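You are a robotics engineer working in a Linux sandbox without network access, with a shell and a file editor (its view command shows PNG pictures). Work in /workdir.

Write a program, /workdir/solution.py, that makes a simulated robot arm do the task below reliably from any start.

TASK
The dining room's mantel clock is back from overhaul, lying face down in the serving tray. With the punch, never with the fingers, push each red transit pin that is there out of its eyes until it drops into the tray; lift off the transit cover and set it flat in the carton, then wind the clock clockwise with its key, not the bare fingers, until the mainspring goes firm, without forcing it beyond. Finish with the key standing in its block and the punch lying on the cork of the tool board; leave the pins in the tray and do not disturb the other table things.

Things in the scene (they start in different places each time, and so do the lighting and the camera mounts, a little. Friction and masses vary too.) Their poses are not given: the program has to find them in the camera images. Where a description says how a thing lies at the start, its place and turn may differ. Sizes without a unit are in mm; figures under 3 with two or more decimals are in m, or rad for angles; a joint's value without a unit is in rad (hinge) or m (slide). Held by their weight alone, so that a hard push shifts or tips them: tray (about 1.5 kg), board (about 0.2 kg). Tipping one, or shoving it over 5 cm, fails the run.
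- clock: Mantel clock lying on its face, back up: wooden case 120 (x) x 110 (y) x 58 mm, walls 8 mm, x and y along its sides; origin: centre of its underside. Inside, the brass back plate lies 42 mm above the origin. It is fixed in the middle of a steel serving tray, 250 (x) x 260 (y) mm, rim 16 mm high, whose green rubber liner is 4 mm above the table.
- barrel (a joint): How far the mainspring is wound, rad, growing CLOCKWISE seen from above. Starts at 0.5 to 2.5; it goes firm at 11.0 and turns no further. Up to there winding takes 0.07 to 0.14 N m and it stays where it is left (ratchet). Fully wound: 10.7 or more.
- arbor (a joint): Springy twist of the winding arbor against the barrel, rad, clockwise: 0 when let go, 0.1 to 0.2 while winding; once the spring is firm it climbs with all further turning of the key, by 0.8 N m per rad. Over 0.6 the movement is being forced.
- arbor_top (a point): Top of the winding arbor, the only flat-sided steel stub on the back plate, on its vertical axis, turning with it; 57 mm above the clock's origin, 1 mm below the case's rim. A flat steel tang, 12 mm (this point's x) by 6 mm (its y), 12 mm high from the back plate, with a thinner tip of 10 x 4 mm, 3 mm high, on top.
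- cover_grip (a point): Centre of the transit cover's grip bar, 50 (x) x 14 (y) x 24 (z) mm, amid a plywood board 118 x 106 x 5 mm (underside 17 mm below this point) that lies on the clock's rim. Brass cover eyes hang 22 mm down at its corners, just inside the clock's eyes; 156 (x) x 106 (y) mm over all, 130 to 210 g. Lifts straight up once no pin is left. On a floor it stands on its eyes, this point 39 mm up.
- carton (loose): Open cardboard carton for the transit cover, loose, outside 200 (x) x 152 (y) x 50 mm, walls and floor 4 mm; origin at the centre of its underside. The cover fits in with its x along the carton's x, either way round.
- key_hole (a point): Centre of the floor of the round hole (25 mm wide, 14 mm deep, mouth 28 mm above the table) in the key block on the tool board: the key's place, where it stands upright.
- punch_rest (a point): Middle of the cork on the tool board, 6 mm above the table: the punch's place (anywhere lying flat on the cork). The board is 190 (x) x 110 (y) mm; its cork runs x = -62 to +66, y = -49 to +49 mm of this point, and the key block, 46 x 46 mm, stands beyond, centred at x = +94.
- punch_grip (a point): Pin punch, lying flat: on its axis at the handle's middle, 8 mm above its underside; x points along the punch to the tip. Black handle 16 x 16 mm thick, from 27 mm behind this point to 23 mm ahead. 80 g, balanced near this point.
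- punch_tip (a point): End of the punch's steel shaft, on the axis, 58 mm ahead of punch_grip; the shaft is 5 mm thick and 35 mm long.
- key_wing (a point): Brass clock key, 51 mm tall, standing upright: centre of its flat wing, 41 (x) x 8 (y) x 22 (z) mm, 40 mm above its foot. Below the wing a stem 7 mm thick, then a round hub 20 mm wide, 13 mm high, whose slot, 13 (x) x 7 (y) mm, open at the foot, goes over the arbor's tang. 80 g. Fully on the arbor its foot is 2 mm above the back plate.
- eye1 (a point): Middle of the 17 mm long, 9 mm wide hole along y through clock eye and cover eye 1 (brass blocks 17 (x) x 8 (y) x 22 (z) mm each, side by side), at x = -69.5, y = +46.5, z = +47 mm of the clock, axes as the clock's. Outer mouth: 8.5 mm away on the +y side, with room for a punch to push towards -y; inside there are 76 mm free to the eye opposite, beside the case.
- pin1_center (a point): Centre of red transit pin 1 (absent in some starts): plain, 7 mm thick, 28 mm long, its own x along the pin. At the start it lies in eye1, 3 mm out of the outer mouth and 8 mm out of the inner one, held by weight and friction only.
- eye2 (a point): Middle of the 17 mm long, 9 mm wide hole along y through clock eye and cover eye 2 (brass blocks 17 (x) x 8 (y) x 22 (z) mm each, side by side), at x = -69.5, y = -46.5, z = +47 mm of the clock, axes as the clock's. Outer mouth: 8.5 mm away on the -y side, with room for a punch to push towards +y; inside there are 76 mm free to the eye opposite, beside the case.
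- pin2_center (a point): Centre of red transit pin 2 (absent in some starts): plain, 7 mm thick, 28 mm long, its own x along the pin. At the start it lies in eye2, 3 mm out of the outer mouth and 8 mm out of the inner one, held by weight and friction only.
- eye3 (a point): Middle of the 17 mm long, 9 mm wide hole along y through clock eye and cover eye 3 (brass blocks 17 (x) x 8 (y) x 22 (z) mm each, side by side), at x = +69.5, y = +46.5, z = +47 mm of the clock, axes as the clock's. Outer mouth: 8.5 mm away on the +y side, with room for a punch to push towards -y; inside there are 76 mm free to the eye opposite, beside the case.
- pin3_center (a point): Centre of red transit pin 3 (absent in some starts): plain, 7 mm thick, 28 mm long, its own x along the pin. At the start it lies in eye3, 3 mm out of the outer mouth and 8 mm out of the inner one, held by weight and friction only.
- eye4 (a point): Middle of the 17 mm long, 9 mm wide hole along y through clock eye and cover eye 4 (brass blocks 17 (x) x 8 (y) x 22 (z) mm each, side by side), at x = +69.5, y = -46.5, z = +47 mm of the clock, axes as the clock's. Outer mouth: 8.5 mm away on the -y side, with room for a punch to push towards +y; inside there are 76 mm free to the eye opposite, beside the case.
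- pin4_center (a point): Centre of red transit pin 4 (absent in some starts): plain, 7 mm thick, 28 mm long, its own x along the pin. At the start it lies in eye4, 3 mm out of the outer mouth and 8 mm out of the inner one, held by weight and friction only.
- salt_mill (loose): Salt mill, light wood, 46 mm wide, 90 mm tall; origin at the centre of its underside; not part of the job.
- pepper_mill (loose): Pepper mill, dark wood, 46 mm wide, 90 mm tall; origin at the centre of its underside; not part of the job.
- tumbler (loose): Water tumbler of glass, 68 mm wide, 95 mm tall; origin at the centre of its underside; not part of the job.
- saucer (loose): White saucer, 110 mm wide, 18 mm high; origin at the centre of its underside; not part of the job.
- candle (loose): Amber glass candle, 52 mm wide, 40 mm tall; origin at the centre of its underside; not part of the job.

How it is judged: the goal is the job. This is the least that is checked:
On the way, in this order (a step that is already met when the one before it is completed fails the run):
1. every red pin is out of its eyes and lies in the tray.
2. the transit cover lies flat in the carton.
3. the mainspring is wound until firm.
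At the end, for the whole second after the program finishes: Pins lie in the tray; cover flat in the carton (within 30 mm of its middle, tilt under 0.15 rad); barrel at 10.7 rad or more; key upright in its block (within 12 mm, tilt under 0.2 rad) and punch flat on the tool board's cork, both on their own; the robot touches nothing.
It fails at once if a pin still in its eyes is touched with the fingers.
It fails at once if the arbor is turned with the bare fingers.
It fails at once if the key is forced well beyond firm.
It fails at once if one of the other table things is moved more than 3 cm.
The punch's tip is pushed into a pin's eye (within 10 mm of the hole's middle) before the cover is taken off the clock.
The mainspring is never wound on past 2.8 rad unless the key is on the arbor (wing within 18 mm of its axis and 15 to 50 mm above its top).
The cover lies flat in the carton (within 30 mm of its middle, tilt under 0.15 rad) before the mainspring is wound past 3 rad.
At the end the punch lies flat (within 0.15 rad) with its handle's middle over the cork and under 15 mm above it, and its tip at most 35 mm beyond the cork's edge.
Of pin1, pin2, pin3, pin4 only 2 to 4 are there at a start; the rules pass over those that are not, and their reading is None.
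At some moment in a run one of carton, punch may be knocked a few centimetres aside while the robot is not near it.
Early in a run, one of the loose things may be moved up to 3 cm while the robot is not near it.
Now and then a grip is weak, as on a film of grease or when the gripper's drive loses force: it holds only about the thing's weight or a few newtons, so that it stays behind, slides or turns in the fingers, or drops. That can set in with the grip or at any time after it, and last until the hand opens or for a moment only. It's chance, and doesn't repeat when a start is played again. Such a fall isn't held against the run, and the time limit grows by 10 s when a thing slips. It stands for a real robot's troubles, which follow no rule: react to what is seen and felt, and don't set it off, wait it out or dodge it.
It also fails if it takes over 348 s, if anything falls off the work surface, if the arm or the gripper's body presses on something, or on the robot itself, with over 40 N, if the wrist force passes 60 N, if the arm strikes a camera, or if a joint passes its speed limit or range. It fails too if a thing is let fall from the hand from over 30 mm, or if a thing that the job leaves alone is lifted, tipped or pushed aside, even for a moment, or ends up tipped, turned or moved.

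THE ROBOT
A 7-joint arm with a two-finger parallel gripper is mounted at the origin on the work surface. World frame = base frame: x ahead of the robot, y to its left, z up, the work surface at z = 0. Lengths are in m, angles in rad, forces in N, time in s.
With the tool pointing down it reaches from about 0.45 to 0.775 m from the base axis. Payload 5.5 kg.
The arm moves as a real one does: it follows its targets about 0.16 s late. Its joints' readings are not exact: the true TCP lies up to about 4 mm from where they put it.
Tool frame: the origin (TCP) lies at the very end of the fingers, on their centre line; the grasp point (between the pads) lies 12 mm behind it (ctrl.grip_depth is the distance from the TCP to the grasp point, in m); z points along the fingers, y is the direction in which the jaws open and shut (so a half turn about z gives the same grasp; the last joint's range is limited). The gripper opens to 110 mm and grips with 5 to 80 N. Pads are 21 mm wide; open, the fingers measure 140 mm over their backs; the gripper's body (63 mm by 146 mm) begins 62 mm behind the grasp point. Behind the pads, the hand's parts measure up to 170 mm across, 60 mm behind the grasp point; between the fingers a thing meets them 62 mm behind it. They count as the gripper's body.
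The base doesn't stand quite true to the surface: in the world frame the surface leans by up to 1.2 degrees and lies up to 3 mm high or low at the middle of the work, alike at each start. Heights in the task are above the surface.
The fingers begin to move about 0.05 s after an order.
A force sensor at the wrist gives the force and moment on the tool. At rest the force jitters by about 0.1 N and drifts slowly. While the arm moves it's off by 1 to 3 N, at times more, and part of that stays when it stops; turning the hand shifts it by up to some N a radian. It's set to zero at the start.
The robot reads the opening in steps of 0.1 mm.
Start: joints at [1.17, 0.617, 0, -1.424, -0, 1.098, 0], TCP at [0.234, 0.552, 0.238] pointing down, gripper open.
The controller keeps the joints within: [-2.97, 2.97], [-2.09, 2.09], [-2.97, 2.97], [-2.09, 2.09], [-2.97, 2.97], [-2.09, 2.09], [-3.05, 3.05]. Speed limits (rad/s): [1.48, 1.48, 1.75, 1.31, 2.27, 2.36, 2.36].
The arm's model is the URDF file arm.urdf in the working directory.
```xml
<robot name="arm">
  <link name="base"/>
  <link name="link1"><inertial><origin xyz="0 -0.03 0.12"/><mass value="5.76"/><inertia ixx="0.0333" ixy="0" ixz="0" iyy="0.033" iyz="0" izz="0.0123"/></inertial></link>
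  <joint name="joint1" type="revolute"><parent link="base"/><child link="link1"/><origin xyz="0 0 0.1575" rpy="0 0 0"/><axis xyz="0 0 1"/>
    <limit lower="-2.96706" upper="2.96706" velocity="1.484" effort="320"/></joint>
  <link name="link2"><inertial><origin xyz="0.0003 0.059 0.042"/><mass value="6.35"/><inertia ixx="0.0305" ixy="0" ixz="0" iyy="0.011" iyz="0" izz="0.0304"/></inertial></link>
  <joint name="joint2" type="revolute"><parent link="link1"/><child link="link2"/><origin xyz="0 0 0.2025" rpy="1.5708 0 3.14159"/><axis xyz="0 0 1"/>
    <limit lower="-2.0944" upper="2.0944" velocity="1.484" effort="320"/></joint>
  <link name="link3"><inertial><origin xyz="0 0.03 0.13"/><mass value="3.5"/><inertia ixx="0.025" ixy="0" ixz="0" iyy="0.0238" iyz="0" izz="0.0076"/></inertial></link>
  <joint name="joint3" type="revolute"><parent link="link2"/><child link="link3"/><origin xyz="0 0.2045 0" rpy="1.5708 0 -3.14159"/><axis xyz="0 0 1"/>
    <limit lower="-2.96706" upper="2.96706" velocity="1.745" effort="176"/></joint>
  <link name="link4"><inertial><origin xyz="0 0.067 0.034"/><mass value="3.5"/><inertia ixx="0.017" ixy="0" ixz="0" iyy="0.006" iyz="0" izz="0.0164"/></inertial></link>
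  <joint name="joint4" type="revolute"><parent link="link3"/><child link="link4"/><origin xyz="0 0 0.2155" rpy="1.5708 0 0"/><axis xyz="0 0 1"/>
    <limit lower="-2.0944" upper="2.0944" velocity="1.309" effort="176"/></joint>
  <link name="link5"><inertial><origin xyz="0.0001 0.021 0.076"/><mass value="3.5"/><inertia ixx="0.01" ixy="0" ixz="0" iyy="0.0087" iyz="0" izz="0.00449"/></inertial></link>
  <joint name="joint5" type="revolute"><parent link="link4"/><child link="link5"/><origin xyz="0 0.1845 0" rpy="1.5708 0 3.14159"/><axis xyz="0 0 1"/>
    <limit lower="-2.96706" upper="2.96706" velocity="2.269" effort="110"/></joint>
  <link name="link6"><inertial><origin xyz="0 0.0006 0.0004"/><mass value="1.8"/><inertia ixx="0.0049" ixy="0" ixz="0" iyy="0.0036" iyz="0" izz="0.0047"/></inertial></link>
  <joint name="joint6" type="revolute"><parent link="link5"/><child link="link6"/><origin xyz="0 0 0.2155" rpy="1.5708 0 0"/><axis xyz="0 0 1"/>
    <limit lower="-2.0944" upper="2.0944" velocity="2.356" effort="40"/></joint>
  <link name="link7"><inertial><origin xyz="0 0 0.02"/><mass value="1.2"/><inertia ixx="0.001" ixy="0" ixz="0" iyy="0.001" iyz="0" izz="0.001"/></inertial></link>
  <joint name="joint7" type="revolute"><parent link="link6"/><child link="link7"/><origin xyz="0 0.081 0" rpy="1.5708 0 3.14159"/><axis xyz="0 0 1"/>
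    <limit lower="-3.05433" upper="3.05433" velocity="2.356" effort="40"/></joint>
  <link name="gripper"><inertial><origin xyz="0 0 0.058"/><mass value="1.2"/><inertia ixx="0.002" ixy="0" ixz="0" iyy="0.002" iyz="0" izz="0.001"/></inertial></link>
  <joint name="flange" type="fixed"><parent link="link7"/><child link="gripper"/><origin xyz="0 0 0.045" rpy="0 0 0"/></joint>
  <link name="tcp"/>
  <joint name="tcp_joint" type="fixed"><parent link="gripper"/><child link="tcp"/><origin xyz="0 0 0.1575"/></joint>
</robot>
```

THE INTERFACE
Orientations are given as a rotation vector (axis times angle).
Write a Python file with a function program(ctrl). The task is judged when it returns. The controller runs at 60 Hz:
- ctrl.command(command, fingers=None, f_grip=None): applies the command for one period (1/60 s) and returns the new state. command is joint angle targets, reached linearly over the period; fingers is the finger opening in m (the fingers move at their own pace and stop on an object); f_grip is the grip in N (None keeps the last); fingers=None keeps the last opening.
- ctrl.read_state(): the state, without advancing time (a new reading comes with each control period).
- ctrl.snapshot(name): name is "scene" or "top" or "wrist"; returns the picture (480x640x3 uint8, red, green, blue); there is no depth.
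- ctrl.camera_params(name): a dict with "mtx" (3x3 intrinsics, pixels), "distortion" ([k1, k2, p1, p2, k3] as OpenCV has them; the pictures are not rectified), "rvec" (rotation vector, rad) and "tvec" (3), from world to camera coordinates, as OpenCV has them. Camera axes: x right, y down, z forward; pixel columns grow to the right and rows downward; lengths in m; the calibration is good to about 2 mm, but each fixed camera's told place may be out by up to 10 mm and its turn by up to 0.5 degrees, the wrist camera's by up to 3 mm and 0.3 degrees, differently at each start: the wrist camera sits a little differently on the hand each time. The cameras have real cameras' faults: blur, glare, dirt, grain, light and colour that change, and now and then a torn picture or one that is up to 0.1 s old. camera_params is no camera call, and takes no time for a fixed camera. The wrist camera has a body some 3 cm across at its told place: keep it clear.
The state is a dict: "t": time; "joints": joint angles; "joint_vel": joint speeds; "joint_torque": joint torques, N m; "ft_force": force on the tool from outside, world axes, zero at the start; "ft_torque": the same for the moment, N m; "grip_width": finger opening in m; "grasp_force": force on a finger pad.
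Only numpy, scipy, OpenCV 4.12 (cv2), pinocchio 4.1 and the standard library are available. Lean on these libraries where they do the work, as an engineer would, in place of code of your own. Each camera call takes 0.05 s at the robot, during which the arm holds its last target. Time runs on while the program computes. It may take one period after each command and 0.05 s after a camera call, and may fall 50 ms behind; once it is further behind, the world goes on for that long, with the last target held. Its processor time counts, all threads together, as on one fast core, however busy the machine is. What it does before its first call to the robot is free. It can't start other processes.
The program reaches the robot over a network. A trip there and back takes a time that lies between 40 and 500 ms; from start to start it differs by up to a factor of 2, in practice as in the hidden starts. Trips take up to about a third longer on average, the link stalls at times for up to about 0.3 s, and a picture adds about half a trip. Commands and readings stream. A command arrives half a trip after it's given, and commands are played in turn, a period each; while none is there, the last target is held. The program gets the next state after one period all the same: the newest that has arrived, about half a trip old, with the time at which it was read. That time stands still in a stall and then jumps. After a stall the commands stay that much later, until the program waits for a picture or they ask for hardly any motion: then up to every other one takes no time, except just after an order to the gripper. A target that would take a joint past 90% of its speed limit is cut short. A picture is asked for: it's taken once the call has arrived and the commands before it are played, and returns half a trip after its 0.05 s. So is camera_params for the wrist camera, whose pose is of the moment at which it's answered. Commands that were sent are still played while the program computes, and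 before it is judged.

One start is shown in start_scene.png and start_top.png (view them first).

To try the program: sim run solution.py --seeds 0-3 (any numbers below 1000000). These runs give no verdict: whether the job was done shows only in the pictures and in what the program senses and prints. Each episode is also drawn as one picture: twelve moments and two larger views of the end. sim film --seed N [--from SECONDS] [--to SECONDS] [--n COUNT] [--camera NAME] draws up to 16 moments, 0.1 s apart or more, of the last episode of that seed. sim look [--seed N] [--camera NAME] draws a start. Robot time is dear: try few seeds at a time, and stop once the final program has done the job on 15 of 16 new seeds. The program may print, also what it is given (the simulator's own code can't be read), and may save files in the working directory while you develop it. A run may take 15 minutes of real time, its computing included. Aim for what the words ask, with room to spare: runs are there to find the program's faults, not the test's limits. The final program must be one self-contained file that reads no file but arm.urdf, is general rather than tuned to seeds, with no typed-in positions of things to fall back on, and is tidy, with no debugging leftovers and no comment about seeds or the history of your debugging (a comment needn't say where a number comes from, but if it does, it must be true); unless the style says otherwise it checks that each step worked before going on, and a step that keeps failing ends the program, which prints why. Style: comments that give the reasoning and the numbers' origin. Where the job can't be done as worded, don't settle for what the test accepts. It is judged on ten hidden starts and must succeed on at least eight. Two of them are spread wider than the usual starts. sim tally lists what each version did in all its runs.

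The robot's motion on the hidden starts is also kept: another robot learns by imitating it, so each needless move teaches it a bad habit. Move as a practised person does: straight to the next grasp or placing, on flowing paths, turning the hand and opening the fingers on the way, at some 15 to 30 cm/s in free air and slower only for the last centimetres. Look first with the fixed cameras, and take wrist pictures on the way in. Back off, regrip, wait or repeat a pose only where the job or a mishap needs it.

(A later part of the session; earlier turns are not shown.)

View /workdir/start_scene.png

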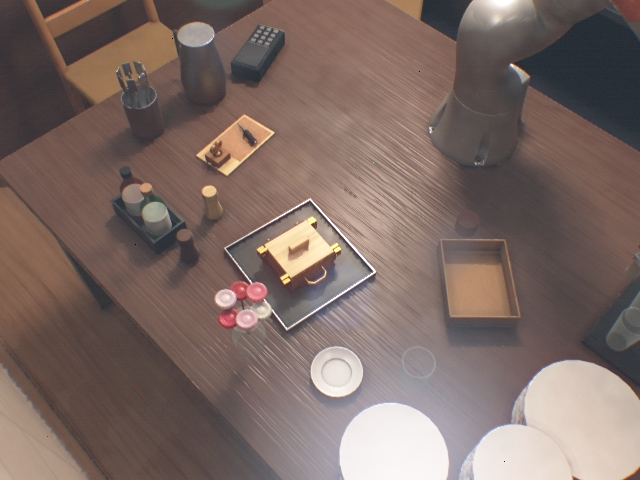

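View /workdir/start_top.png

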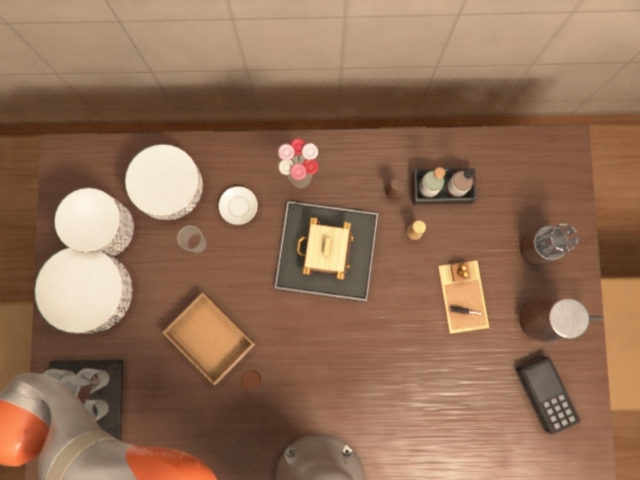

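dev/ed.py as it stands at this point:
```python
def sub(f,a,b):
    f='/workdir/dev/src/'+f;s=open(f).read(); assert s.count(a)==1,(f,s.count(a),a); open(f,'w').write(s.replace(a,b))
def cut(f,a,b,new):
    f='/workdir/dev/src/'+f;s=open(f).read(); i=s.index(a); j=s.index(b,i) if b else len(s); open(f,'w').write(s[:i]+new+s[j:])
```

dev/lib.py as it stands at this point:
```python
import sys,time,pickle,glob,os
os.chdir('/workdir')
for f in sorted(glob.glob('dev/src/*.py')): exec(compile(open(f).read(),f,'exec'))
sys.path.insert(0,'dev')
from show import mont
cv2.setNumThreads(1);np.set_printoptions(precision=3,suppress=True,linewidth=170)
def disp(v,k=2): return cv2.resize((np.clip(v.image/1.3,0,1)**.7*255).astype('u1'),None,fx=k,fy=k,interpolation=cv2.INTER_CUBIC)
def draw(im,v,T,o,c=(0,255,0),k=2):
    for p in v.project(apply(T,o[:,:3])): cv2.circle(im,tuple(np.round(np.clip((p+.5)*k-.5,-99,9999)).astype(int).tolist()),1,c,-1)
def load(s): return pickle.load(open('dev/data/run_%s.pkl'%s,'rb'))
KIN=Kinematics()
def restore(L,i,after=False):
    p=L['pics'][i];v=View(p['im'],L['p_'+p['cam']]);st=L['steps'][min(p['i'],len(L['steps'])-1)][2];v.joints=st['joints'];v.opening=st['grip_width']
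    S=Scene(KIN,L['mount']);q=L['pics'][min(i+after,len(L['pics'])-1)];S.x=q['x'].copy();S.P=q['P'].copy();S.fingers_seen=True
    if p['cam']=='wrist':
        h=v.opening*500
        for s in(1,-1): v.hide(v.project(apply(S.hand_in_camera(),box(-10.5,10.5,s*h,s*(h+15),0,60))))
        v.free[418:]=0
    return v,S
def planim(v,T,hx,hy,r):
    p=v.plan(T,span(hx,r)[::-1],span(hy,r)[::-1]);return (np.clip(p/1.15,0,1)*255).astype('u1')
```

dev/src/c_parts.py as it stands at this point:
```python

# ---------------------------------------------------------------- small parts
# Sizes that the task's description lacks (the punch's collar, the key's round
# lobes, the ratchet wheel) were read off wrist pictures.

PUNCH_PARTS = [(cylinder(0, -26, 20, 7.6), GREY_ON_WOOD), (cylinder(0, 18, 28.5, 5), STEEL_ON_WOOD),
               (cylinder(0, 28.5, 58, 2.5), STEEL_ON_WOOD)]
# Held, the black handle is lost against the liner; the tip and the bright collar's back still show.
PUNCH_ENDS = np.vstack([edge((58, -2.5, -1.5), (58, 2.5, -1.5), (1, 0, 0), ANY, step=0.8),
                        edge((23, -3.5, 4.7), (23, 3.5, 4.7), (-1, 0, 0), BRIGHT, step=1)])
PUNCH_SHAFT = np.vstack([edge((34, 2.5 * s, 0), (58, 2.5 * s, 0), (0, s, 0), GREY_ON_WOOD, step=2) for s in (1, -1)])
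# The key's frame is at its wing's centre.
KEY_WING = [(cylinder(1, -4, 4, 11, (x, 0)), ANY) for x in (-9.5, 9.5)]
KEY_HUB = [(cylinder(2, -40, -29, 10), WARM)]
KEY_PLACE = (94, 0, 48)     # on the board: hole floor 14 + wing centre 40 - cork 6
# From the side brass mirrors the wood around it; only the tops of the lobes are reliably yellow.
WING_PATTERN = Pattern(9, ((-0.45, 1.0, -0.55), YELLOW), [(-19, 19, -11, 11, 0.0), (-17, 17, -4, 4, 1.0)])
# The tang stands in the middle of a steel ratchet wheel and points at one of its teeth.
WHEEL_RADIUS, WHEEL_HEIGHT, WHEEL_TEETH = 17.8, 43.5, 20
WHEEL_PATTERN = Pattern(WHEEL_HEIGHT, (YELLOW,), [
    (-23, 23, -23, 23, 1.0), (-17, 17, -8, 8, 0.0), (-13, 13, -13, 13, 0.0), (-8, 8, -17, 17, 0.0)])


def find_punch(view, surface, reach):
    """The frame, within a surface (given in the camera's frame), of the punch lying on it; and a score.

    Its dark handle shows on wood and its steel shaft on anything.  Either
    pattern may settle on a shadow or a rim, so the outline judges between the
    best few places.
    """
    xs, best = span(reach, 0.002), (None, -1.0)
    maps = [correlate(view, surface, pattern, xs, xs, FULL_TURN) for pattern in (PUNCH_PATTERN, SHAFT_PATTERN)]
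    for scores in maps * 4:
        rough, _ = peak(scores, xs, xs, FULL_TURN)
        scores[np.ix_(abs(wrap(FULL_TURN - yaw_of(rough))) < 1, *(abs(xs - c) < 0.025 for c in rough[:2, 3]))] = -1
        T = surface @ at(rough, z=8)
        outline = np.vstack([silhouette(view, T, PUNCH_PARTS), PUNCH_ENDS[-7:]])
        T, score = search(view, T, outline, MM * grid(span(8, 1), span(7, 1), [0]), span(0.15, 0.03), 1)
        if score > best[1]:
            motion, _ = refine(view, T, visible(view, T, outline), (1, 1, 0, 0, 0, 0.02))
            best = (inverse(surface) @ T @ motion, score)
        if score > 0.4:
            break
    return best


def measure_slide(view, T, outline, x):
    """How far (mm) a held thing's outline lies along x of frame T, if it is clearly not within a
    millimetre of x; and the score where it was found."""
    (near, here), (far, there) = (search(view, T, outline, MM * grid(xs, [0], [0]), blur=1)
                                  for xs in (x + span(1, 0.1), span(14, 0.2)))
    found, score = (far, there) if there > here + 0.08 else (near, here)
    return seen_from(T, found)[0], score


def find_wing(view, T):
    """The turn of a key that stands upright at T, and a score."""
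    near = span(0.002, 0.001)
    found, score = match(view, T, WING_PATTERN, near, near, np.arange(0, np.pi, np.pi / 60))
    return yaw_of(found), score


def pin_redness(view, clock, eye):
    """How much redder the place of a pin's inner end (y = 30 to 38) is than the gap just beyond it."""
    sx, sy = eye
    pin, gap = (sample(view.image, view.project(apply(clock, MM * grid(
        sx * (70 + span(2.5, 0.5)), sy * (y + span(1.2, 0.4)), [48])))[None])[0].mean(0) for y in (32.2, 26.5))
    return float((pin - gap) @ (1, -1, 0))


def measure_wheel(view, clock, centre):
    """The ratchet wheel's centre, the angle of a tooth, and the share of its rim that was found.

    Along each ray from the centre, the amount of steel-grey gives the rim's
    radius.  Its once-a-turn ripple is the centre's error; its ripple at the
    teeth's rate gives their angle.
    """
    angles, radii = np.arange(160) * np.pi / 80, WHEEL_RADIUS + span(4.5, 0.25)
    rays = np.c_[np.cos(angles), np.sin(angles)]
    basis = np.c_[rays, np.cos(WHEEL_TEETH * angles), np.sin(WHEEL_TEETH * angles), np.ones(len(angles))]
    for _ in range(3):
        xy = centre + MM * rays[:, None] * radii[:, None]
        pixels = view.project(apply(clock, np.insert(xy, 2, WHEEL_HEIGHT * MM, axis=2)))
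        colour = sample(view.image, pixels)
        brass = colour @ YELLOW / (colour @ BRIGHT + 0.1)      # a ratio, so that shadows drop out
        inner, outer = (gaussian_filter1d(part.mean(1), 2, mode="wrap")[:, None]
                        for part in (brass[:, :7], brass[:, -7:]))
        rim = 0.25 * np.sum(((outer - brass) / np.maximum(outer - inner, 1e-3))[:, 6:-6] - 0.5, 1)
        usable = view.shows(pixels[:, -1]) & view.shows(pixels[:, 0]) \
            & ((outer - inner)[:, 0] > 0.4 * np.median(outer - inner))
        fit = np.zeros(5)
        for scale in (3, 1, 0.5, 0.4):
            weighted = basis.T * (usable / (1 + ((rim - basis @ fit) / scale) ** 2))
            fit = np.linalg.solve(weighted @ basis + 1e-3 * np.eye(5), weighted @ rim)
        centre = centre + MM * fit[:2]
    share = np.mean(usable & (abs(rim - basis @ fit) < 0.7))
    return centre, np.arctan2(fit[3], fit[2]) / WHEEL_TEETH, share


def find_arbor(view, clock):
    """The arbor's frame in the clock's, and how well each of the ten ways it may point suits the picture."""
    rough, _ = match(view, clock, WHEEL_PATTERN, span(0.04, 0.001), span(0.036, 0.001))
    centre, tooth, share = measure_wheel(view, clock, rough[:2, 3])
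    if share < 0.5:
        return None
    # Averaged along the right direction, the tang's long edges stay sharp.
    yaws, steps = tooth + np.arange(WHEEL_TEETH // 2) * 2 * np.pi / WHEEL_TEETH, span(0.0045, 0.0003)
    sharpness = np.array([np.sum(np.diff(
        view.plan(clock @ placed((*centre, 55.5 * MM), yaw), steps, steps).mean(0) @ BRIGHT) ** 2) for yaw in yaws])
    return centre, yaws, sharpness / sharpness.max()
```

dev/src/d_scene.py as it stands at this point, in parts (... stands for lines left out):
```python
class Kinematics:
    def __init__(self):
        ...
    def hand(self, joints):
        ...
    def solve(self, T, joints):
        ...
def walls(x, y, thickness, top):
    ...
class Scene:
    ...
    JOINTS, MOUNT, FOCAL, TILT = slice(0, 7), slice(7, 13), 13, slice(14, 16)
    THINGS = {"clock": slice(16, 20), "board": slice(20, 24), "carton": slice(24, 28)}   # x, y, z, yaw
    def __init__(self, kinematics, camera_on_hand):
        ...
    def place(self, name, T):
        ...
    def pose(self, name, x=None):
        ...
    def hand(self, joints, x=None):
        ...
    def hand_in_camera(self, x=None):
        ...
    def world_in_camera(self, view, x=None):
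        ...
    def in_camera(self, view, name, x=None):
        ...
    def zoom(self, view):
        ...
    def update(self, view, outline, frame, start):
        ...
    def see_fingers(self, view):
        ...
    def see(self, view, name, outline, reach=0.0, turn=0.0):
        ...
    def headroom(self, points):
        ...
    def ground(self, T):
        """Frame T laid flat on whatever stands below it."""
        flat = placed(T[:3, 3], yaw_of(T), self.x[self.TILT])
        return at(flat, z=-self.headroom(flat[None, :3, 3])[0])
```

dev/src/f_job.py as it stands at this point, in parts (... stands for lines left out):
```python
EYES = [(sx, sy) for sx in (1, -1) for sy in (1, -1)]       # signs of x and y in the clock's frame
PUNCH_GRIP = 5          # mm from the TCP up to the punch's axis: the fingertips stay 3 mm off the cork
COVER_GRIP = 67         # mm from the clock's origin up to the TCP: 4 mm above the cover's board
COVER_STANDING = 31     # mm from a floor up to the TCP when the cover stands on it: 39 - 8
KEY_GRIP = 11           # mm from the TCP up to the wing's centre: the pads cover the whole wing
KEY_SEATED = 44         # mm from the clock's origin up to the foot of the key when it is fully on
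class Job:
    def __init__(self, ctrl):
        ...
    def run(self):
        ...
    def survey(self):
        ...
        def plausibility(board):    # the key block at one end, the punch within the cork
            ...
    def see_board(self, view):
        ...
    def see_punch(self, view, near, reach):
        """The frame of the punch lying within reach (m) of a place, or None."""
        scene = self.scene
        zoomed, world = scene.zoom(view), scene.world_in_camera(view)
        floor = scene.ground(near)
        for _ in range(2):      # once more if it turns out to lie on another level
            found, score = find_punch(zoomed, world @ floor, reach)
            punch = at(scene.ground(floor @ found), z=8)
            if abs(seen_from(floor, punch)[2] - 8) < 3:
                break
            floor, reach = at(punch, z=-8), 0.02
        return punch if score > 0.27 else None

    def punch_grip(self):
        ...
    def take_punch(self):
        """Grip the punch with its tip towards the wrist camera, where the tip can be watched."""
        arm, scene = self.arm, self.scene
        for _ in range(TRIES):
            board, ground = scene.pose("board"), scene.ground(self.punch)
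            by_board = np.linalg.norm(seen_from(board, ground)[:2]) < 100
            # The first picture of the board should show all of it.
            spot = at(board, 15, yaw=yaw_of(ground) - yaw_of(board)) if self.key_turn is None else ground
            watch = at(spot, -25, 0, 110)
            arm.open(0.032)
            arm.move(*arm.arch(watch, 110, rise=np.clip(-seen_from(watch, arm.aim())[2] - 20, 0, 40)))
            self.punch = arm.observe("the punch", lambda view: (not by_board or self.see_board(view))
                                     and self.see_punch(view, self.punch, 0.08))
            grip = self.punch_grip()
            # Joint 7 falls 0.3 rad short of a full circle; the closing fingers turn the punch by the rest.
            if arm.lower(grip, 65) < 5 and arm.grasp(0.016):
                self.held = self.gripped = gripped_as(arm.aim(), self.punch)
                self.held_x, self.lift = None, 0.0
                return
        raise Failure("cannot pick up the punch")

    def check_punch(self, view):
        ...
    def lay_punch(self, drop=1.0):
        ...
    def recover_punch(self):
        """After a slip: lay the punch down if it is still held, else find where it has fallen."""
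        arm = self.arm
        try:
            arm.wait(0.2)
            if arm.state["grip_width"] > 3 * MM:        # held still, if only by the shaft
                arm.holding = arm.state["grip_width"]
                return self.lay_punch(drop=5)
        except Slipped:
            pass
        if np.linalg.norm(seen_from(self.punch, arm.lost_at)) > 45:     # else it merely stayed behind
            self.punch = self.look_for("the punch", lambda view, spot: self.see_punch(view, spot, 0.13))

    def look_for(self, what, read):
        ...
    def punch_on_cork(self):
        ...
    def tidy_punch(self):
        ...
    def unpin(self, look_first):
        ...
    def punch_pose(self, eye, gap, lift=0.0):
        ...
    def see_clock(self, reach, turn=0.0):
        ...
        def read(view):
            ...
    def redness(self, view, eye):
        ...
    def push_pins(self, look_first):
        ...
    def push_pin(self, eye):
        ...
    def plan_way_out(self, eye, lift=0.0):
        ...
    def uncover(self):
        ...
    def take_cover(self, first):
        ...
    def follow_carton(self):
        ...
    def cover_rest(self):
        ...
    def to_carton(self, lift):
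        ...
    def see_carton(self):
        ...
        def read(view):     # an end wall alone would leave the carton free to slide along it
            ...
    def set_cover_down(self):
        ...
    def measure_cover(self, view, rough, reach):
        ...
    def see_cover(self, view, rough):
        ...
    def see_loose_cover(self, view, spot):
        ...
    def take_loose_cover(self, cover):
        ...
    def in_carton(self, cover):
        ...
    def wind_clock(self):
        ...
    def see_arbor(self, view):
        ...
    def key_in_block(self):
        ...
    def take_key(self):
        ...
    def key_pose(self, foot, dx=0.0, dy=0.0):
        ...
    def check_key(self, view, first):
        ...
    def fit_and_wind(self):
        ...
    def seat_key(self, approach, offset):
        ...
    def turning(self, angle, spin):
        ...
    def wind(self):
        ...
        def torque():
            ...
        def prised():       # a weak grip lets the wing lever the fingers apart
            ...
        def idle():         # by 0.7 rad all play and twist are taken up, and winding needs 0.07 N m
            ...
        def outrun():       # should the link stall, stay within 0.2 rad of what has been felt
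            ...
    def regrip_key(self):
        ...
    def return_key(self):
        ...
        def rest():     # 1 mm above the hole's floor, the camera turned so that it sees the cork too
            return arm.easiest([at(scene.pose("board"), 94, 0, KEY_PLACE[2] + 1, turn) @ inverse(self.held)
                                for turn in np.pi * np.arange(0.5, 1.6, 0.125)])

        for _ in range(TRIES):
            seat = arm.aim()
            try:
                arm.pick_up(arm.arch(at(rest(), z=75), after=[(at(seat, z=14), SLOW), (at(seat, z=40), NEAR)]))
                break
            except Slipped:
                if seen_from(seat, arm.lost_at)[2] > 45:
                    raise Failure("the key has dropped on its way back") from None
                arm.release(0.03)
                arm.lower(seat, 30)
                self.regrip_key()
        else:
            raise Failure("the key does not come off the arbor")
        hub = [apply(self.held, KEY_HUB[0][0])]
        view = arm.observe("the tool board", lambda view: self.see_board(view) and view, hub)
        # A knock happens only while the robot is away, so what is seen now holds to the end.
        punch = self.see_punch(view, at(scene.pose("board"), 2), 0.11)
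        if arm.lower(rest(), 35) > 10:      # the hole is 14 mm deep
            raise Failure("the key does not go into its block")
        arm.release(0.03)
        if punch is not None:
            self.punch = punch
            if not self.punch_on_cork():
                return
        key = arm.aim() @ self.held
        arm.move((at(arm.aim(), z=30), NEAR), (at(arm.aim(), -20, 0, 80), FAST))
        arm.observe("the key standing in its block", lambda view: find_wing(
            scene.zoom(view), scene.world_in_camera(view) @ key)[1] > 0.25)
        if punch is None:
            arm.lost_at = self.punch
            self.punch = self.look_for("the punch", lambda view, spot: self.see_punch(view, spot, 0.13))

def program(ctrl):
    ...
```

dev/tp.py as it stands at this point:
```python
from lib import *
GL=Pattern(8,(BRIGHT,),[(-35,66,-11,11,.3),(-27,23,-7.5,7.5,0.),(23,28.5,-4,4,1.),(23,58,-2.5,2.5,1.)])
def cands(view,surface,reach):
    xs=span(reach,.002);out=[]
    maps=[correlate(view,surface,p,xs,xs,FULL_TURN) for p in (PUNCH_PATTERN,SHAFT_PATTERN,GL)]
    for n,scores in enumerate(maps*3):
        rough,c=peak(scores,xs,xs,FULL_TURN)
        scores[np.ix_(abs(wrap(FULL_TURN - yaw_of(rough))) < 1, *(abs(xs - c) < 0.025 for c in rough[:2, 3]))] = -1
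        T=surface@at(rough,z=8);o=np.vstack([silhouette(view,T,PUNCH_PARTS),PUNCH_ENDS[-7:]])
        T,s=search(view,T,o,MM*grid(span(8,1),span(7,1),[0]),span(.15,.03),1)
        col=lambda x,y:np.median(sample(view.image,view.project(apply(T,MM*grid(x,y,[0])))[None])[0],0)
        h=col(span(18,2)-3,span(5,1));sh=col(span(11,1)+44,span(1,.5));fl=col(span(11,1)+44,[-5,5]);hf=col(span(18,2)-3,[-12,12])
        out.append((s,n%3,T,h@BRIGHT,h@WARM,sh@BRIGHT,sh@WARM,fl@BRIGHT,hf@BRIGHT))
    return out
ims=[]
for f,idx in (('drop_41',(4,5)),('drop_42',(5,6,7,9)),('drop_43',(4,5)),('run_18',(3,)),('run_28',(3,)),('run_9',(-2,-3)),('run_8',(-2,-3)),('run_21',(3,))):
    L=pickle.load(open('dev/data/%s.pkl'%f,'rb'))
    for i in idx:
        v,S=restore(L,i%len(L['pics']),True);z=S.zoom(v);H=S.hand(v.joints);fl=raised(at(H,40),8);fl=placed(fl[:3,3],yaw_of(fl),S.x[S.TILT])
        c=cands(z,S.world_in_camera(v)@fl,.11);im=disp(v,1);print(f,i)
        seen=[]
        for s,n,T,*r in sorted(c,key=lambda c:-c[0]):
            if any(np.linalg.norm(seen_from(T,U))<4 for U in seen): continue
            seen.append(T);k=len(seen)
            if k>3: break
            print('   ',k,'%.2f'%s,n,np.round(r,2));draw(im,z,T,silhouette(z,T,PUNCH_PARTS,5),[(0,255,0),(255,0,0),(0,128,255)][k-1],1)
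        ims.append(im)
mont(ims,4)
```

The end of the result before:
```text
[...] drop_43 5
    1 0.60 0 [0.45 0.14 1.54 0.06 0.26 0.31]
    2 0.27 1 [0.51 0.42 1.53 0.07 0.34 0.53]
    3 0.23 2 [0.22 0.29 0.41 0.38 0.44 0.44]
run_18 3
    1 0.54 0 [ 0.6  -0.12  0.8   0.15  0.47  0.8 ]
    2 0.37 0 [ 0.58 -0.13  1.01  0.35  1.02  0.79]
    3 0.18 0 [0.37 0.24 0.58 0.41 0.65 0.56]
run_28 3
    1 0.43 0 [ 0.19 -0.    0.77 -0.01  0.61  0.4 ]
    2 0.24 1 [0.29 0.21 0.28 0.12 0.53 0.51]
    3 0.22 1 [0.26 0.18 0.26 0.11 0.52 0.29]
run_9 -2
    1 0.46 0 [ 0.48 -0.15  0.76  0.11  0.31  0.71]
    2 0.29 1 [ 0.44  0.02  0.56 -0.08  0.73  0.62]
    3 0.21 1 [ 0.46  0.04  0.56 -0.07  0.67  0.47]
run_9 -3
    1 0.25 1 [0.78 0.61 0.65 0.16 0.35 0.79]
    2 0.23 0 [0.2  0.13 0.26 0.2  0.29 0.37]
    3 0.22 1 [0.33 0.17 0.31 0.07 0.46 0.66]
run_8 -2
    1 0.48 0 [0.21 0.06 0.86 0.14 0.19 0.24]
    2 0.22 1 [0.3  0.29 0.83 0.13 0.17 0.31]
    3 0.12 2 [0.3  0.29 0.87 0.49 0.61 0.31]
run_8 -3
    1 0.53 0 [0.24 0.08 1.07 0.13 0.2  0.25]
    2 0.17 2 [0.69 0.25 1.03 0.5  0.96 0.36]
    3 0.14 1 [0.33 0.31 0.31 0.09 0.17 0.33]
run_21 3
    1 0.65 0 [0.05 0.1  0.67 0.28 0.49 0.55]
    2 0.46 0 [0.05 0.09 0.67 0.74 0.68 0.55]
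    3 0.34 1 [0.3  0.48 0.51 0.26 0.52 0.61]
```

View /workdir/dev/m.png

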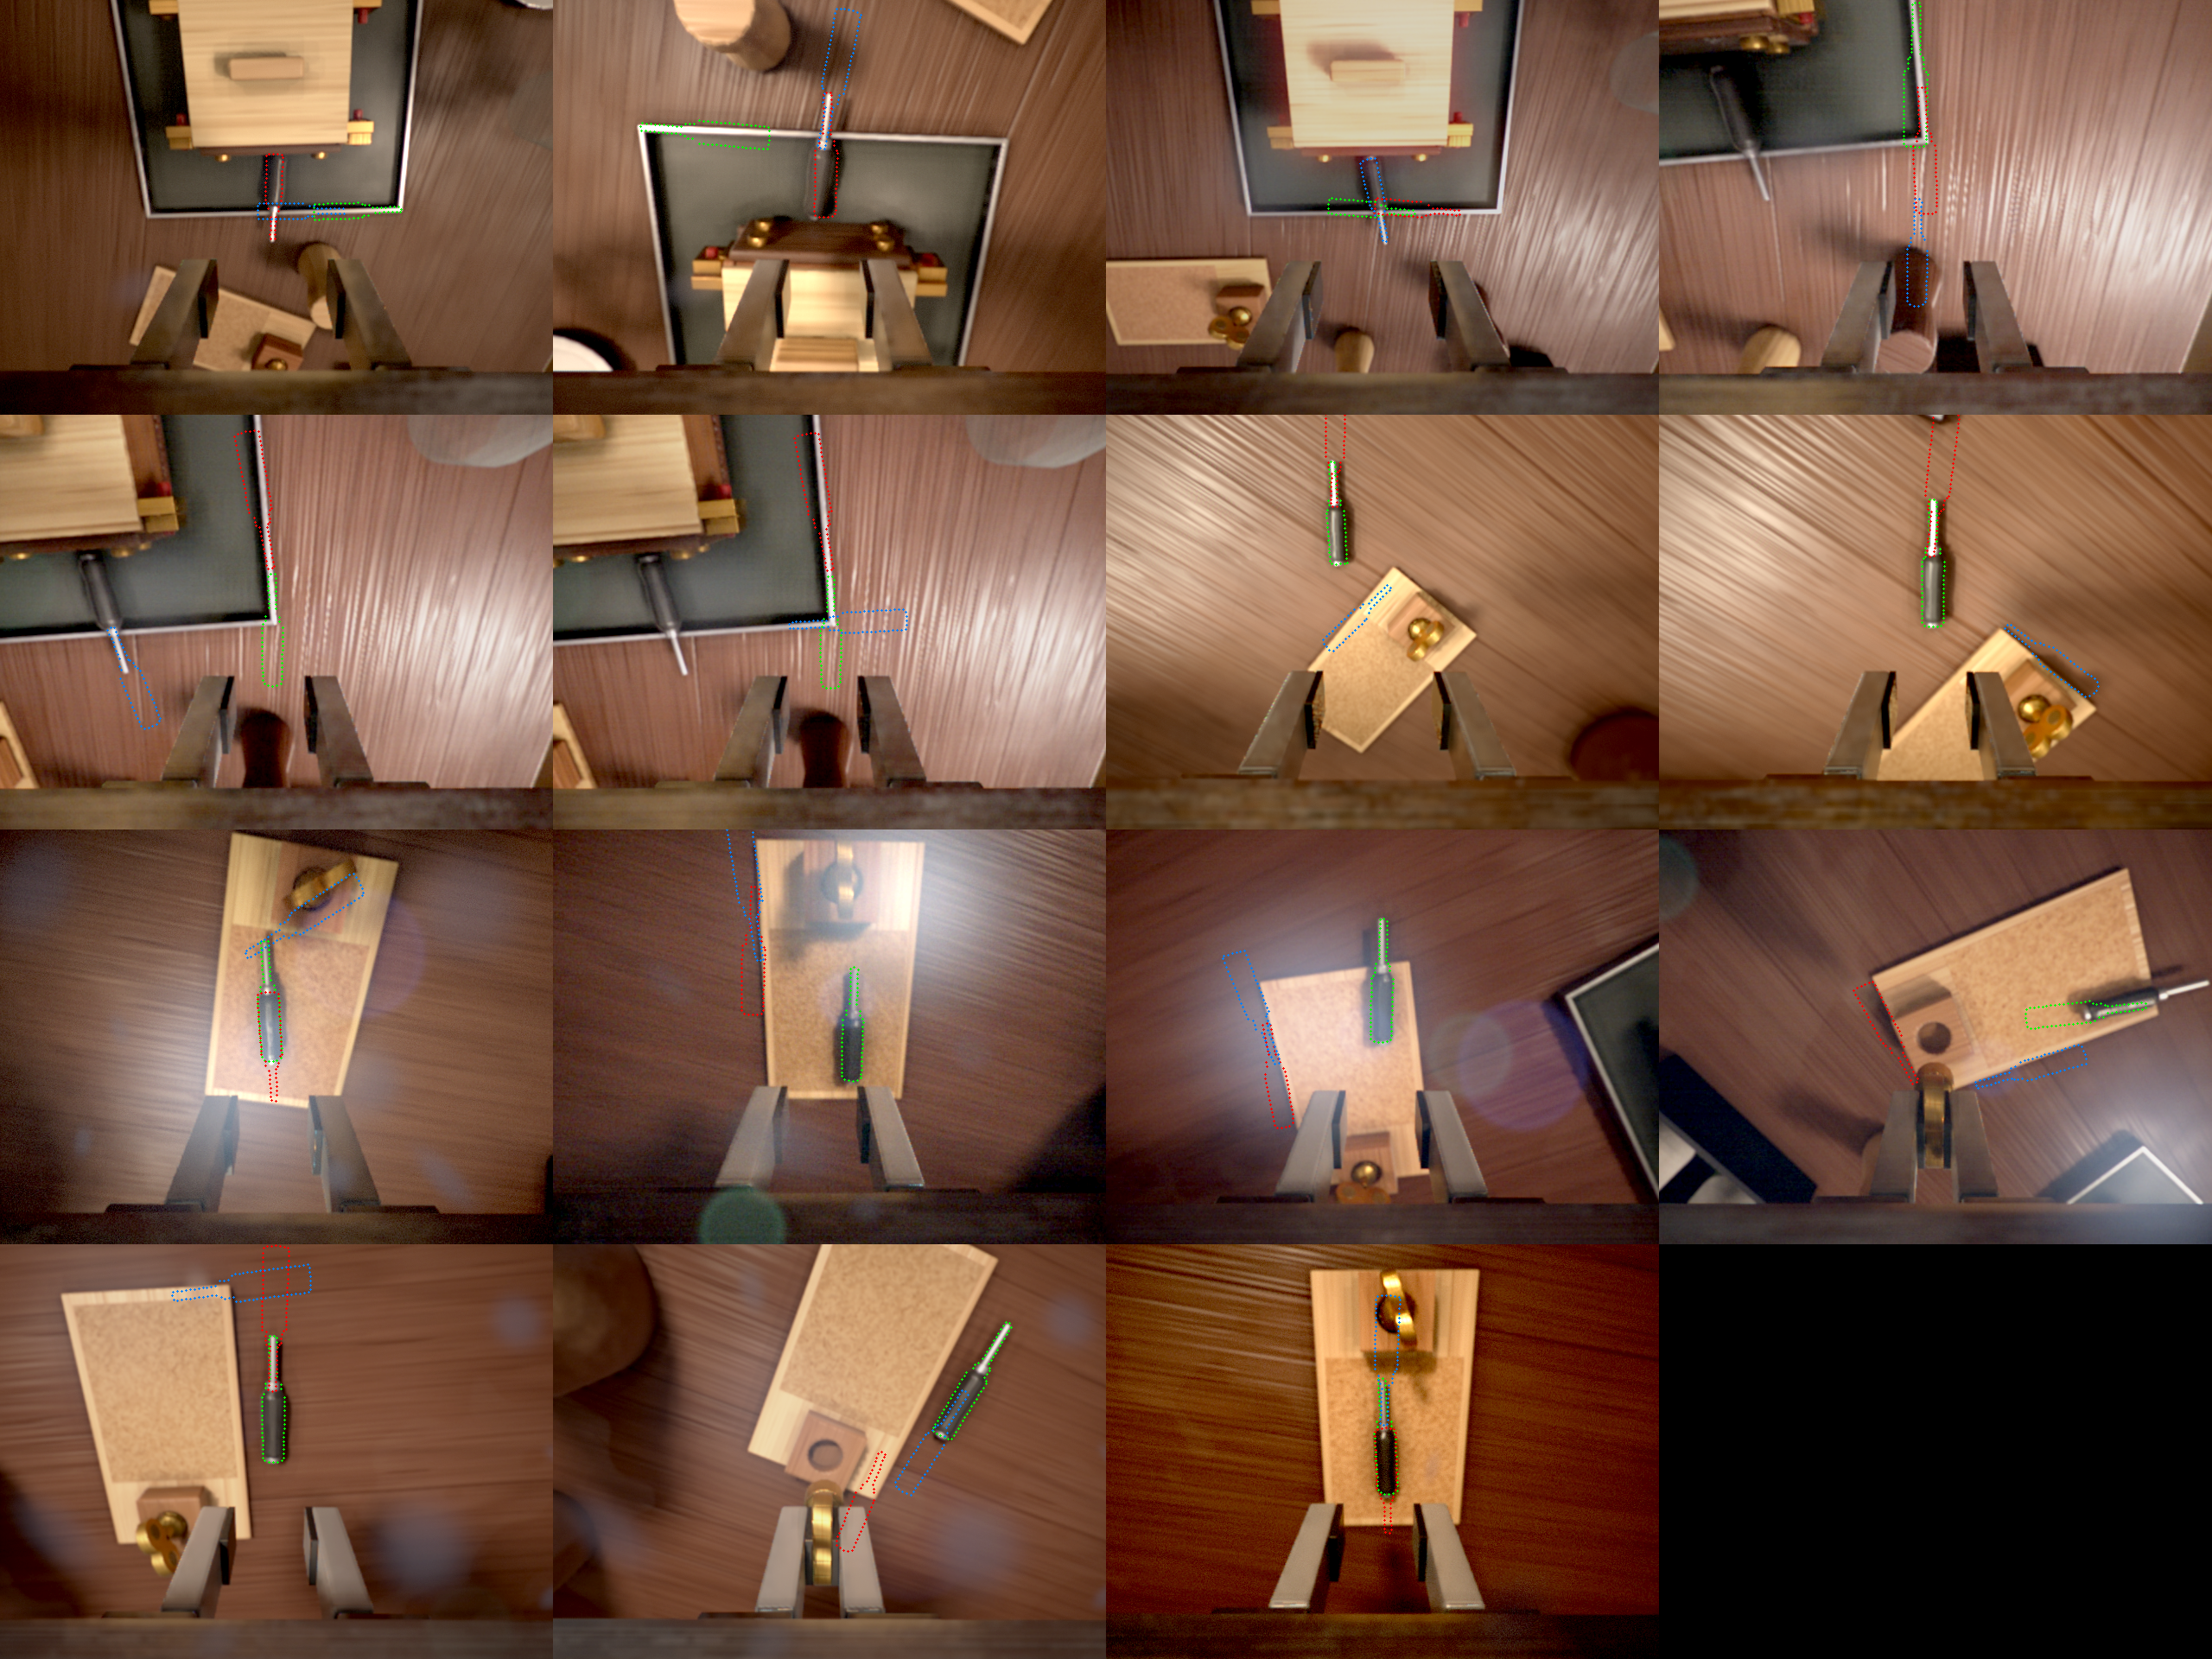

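```bash
cd /workdir/dev; cat > e.py <<'E'
from ed import *
cut('c_parts.py','def find_punch','def measure_slide','''def along_rim(tray, xs):
    """Which punch poses [yaw, x, y] would have their shaft on and along the rim of a tray."""
    yaw, x, y = np.meshgrid(FULL_TURN - yaw_of(tray), xs, xs, indexing="ij")
    shaft = (x + 1j * y - complex(*tray[:2, 3])) * np.exp(-1j * yaw_of(tray)) / MM + 42 * np.exp(1j * yaw)
    beyond_x, beyond_y = abs(shaft.real) - 123, abs(shaft.imag) - 128
    return (abs(beyond_x) < 12) & (beyond_y < 20) & (abs(np.cos(yaw)) < 0.4) \\
        | (abs(beyond_y) < 12) & (beyond_x < 20) & (abs(np.sin(yaw)) < 0.4)


def find_punch(view, surface, reach, tray):
    """The frame, within a surface (given in the camera's frame), of the punch lying on it; and a score.

    Its dark handle shows on wood and its steel shaft on anything.  The steel rim of the
    tray (given within the surface) is ruled out.  A pattern may still settle on a shadow,
    so the outline and the handle's colour judge between the best few places.
    """
    xs, best = span(reach, 0.002), (None, -1.0)
    rim = along_rim(tray, xs)
    maps = [np.where(rim, -1, correlate(view, surface, pattern, xs, xs, FULL_TURN))
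            for pattern in (PUNCH_PATTERN, SHAFT_PATTERN)]
    for scores in maps * 4:
        rough, _ = peak(scores, xs, xs, FULL_TURN)
        scores[np.ix_(abs(wrap(FULL_TURN - yaw_of(rough))) < 1, *(abs(xs - c) < 0.025 for c in rough[:2, 3]))] = -1
        T = surface @ at(rough, z=8)
        outline = np.vstack([silhouette(view, T, PUNCH_PARTS), PUNCH_ENDS[-7:]])
        T, score = search(view, T, outline, MM * grid(span(8, 1), span(7, 1), [0]), span(0.15, 0.03), 1)
        warmth = np.median(view.plan(T, span(0.018, 0.002), span(0.005, 0.001)) @ WARM)
        score -= 0.7 * max(0, warmth - 0.12)        # the handle gives up to 0.14, wood 0.2 or more
        if score > best[1]:
            motion, _ = refine(view, T, visible(view, T, outline), (1, 1, 0, 0, 0, 0.02))
            best = (inverse(surface) @ T @ motion, score)
        if score > 0.4:
            break
    return best


''')
sub('d_scene.py','''        return at(flat, z=-self.headroom(flat[None, :3, 3])[0])
''','''        return at(flat, z=-self.headroom(flat[None, :3, 3])[0])

    def rest_punch(self, T):
        """The punch's frame when it comes to rest below frame T: on one support behind its
        centre of weight and one ahead, the pair that holds it highest."""
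        flat, xs = self.ground(T), np.arange(-25, 58, 2)
        needed = np.where(xs < 20, 8, 2.5) - self.headroom(apply(flat, MM * grid(xs, [0], [0])))
        behind, ahead = xs[xs < 0, None], xs[xs > 0]
        slopes = (needed[xs > 0] - needed[xs < 0, None]) / (ahead - behind)
        heights = needed[xs < 0, None] - slopes * behind
        return flat @ rigid(mm(0, 0, heights.max()), (0, -np.arctan(slopes.flat[heights.argmax()]), 0))
''')
sub('f_job.py','''find_punch(zoomed, world @ floor, reach)
            punch = at(scene.ground(floor @ found), z=8)
''','''find_punch(zoomed, world @ floor, reach, inverse(floor) @ scene.pose("clock"))
            punch = scene.rest_punch(floor @ found)
''')
sub('f_job.py','return punch if score > 0.27 else None','return punch if score > 0.24 else None')
sub('f_job.py','''            self.punch = self.look_for("the punch", lambda view, spot: self.see_punch(view, spot, 0.13))

    def look_for''','''            self.punch = self.look_for("the punch", self.see_lost_punch)

    def see_lost_punch(self, view, spot):
        if self.pins and np.linalg.norm(seen_from(self.scene.pose("clock"), spot)) < 170:
            self.scene.see(view, "clock", COVERED_CLOCK, 0.025, 0.1)    # to know where the tray's rim is
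        return self.see_punch(view, spot, 0.13)

    def look_for''')
sub('f_job.py','self.look_for("the punch", lambda view, spot: self.see_punch(view, spot, 0.13))','self.look_for("the punch", self.see_lost_punch)')
sub('f_job.py','''            watch = at(spot, -25, 0, 110)
''','''            watch = raised(at(spot, -25), max(116, 60 + ground[2, 3] / MM))
''')
E
python3 e.py; cat > tp.py <<'E'
from lib import *
class A: pass
ims=[]
for f,idx in (('drop_41',(4,5)),('drop_42',(5,6,7,9)),('drop_43',(4,5)),('run_18',(3,)),('run_28',(3,)),('run_9',(-2,-3)),('run_8',(-2,-3)),('run_21',(3,7))):
    L=pickle.load(open('dev/data/%s.pkl'%f,'rb'))
    for i in idx:
        v,S=restore(L,i%len(L['pics']),True);z=S.zoom(v);H=S.hand(v.joints)
        if f[0]=='d' and f!='drop_43':
            v0,S0=restore(L,idx[0]);S0.see(v0,'clock',COVERED_CLOCK,.025,.1);S.x=S0.x
        J=Job.__new__(Job);J.scene=S;o=find_punch;sc=[]
        def fp(*a):
            r=o(*a);sc.append(round(r[1],2));return r
        Job.see_punch.__globals__['find_punch']=fp;t=time.time();P=J.see_punch(v,at(H,35),.13);Job.see_punch.__globals__['find_punch']=o
        im=disp(v,1);print(f,i,sc,None if P is None else (P[2,3].round(4),P[2,0].round(2)),round(time.time()-t,2))
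        if P is not None: T=S.world_in_camera(v)@P;draw(im,z,T,silhouette(z,T,PUNCH_PARTS,5),k=1)
        ims.append(im)
mont(ims,4)
E
python3 tp.py
```

View /workdir/dev/m.png

```text
drop_41 4 [0.33, 0.38] (np.float64(0.0161), np.float64(0.11)) 0.94
drop_41 5 [0.27] (np.float64(0.0159), np.float64(0.1)) 0.63
drop_42 5 [0.31, 0.33] (np.float64(0.0168), np.float64(0.11)) 1.03
drop_42 6 [0.23, 0.25] (np.float64(0.0169), np.float64(0.12)) 1.07
drop_42 7 [0.26] (np.float64(0.0165), np.float64(0.1)) 0.53
drop_42 9 [0.27] (np.float64(0.0165), np.float64(0.1)) 0.51
drop_43 4 [np.float64(0.57)] (np.float64(0.0073), np.float64(-0.0)) 0.23
drop_43 5 [np.float64(0.58)] (np.float64(0.0074), np.float64(-0.0)) 0.24
run_18 3 [0.53] (np.float64(0.0132), np.float64(-0.0)) 0.23
run_28 3 [0.44] (np.float64(0.0131), np.float64(-0.0)) 0.27
run_9 -2 [0.46] (np.float64(0.014), np.float64(0.0)) 0.24
run_9 -3 [0.49] (np.float64(0.0139), np.float64(0.0)) 0.63
run_8 -2 [0.47] (np.float64(0.0058), np.float64(0.01)) 0.3
run_8 -3 [0.54, 0.55] (np.float64(0.0057), np.float64(0.01)) 0.56
run_21 3 [0.66] (np.float64(0.0149), np.float64(-0.01)) 0.23
run_21 7 [0.15, np.float64(0.17)] None 1.1
```

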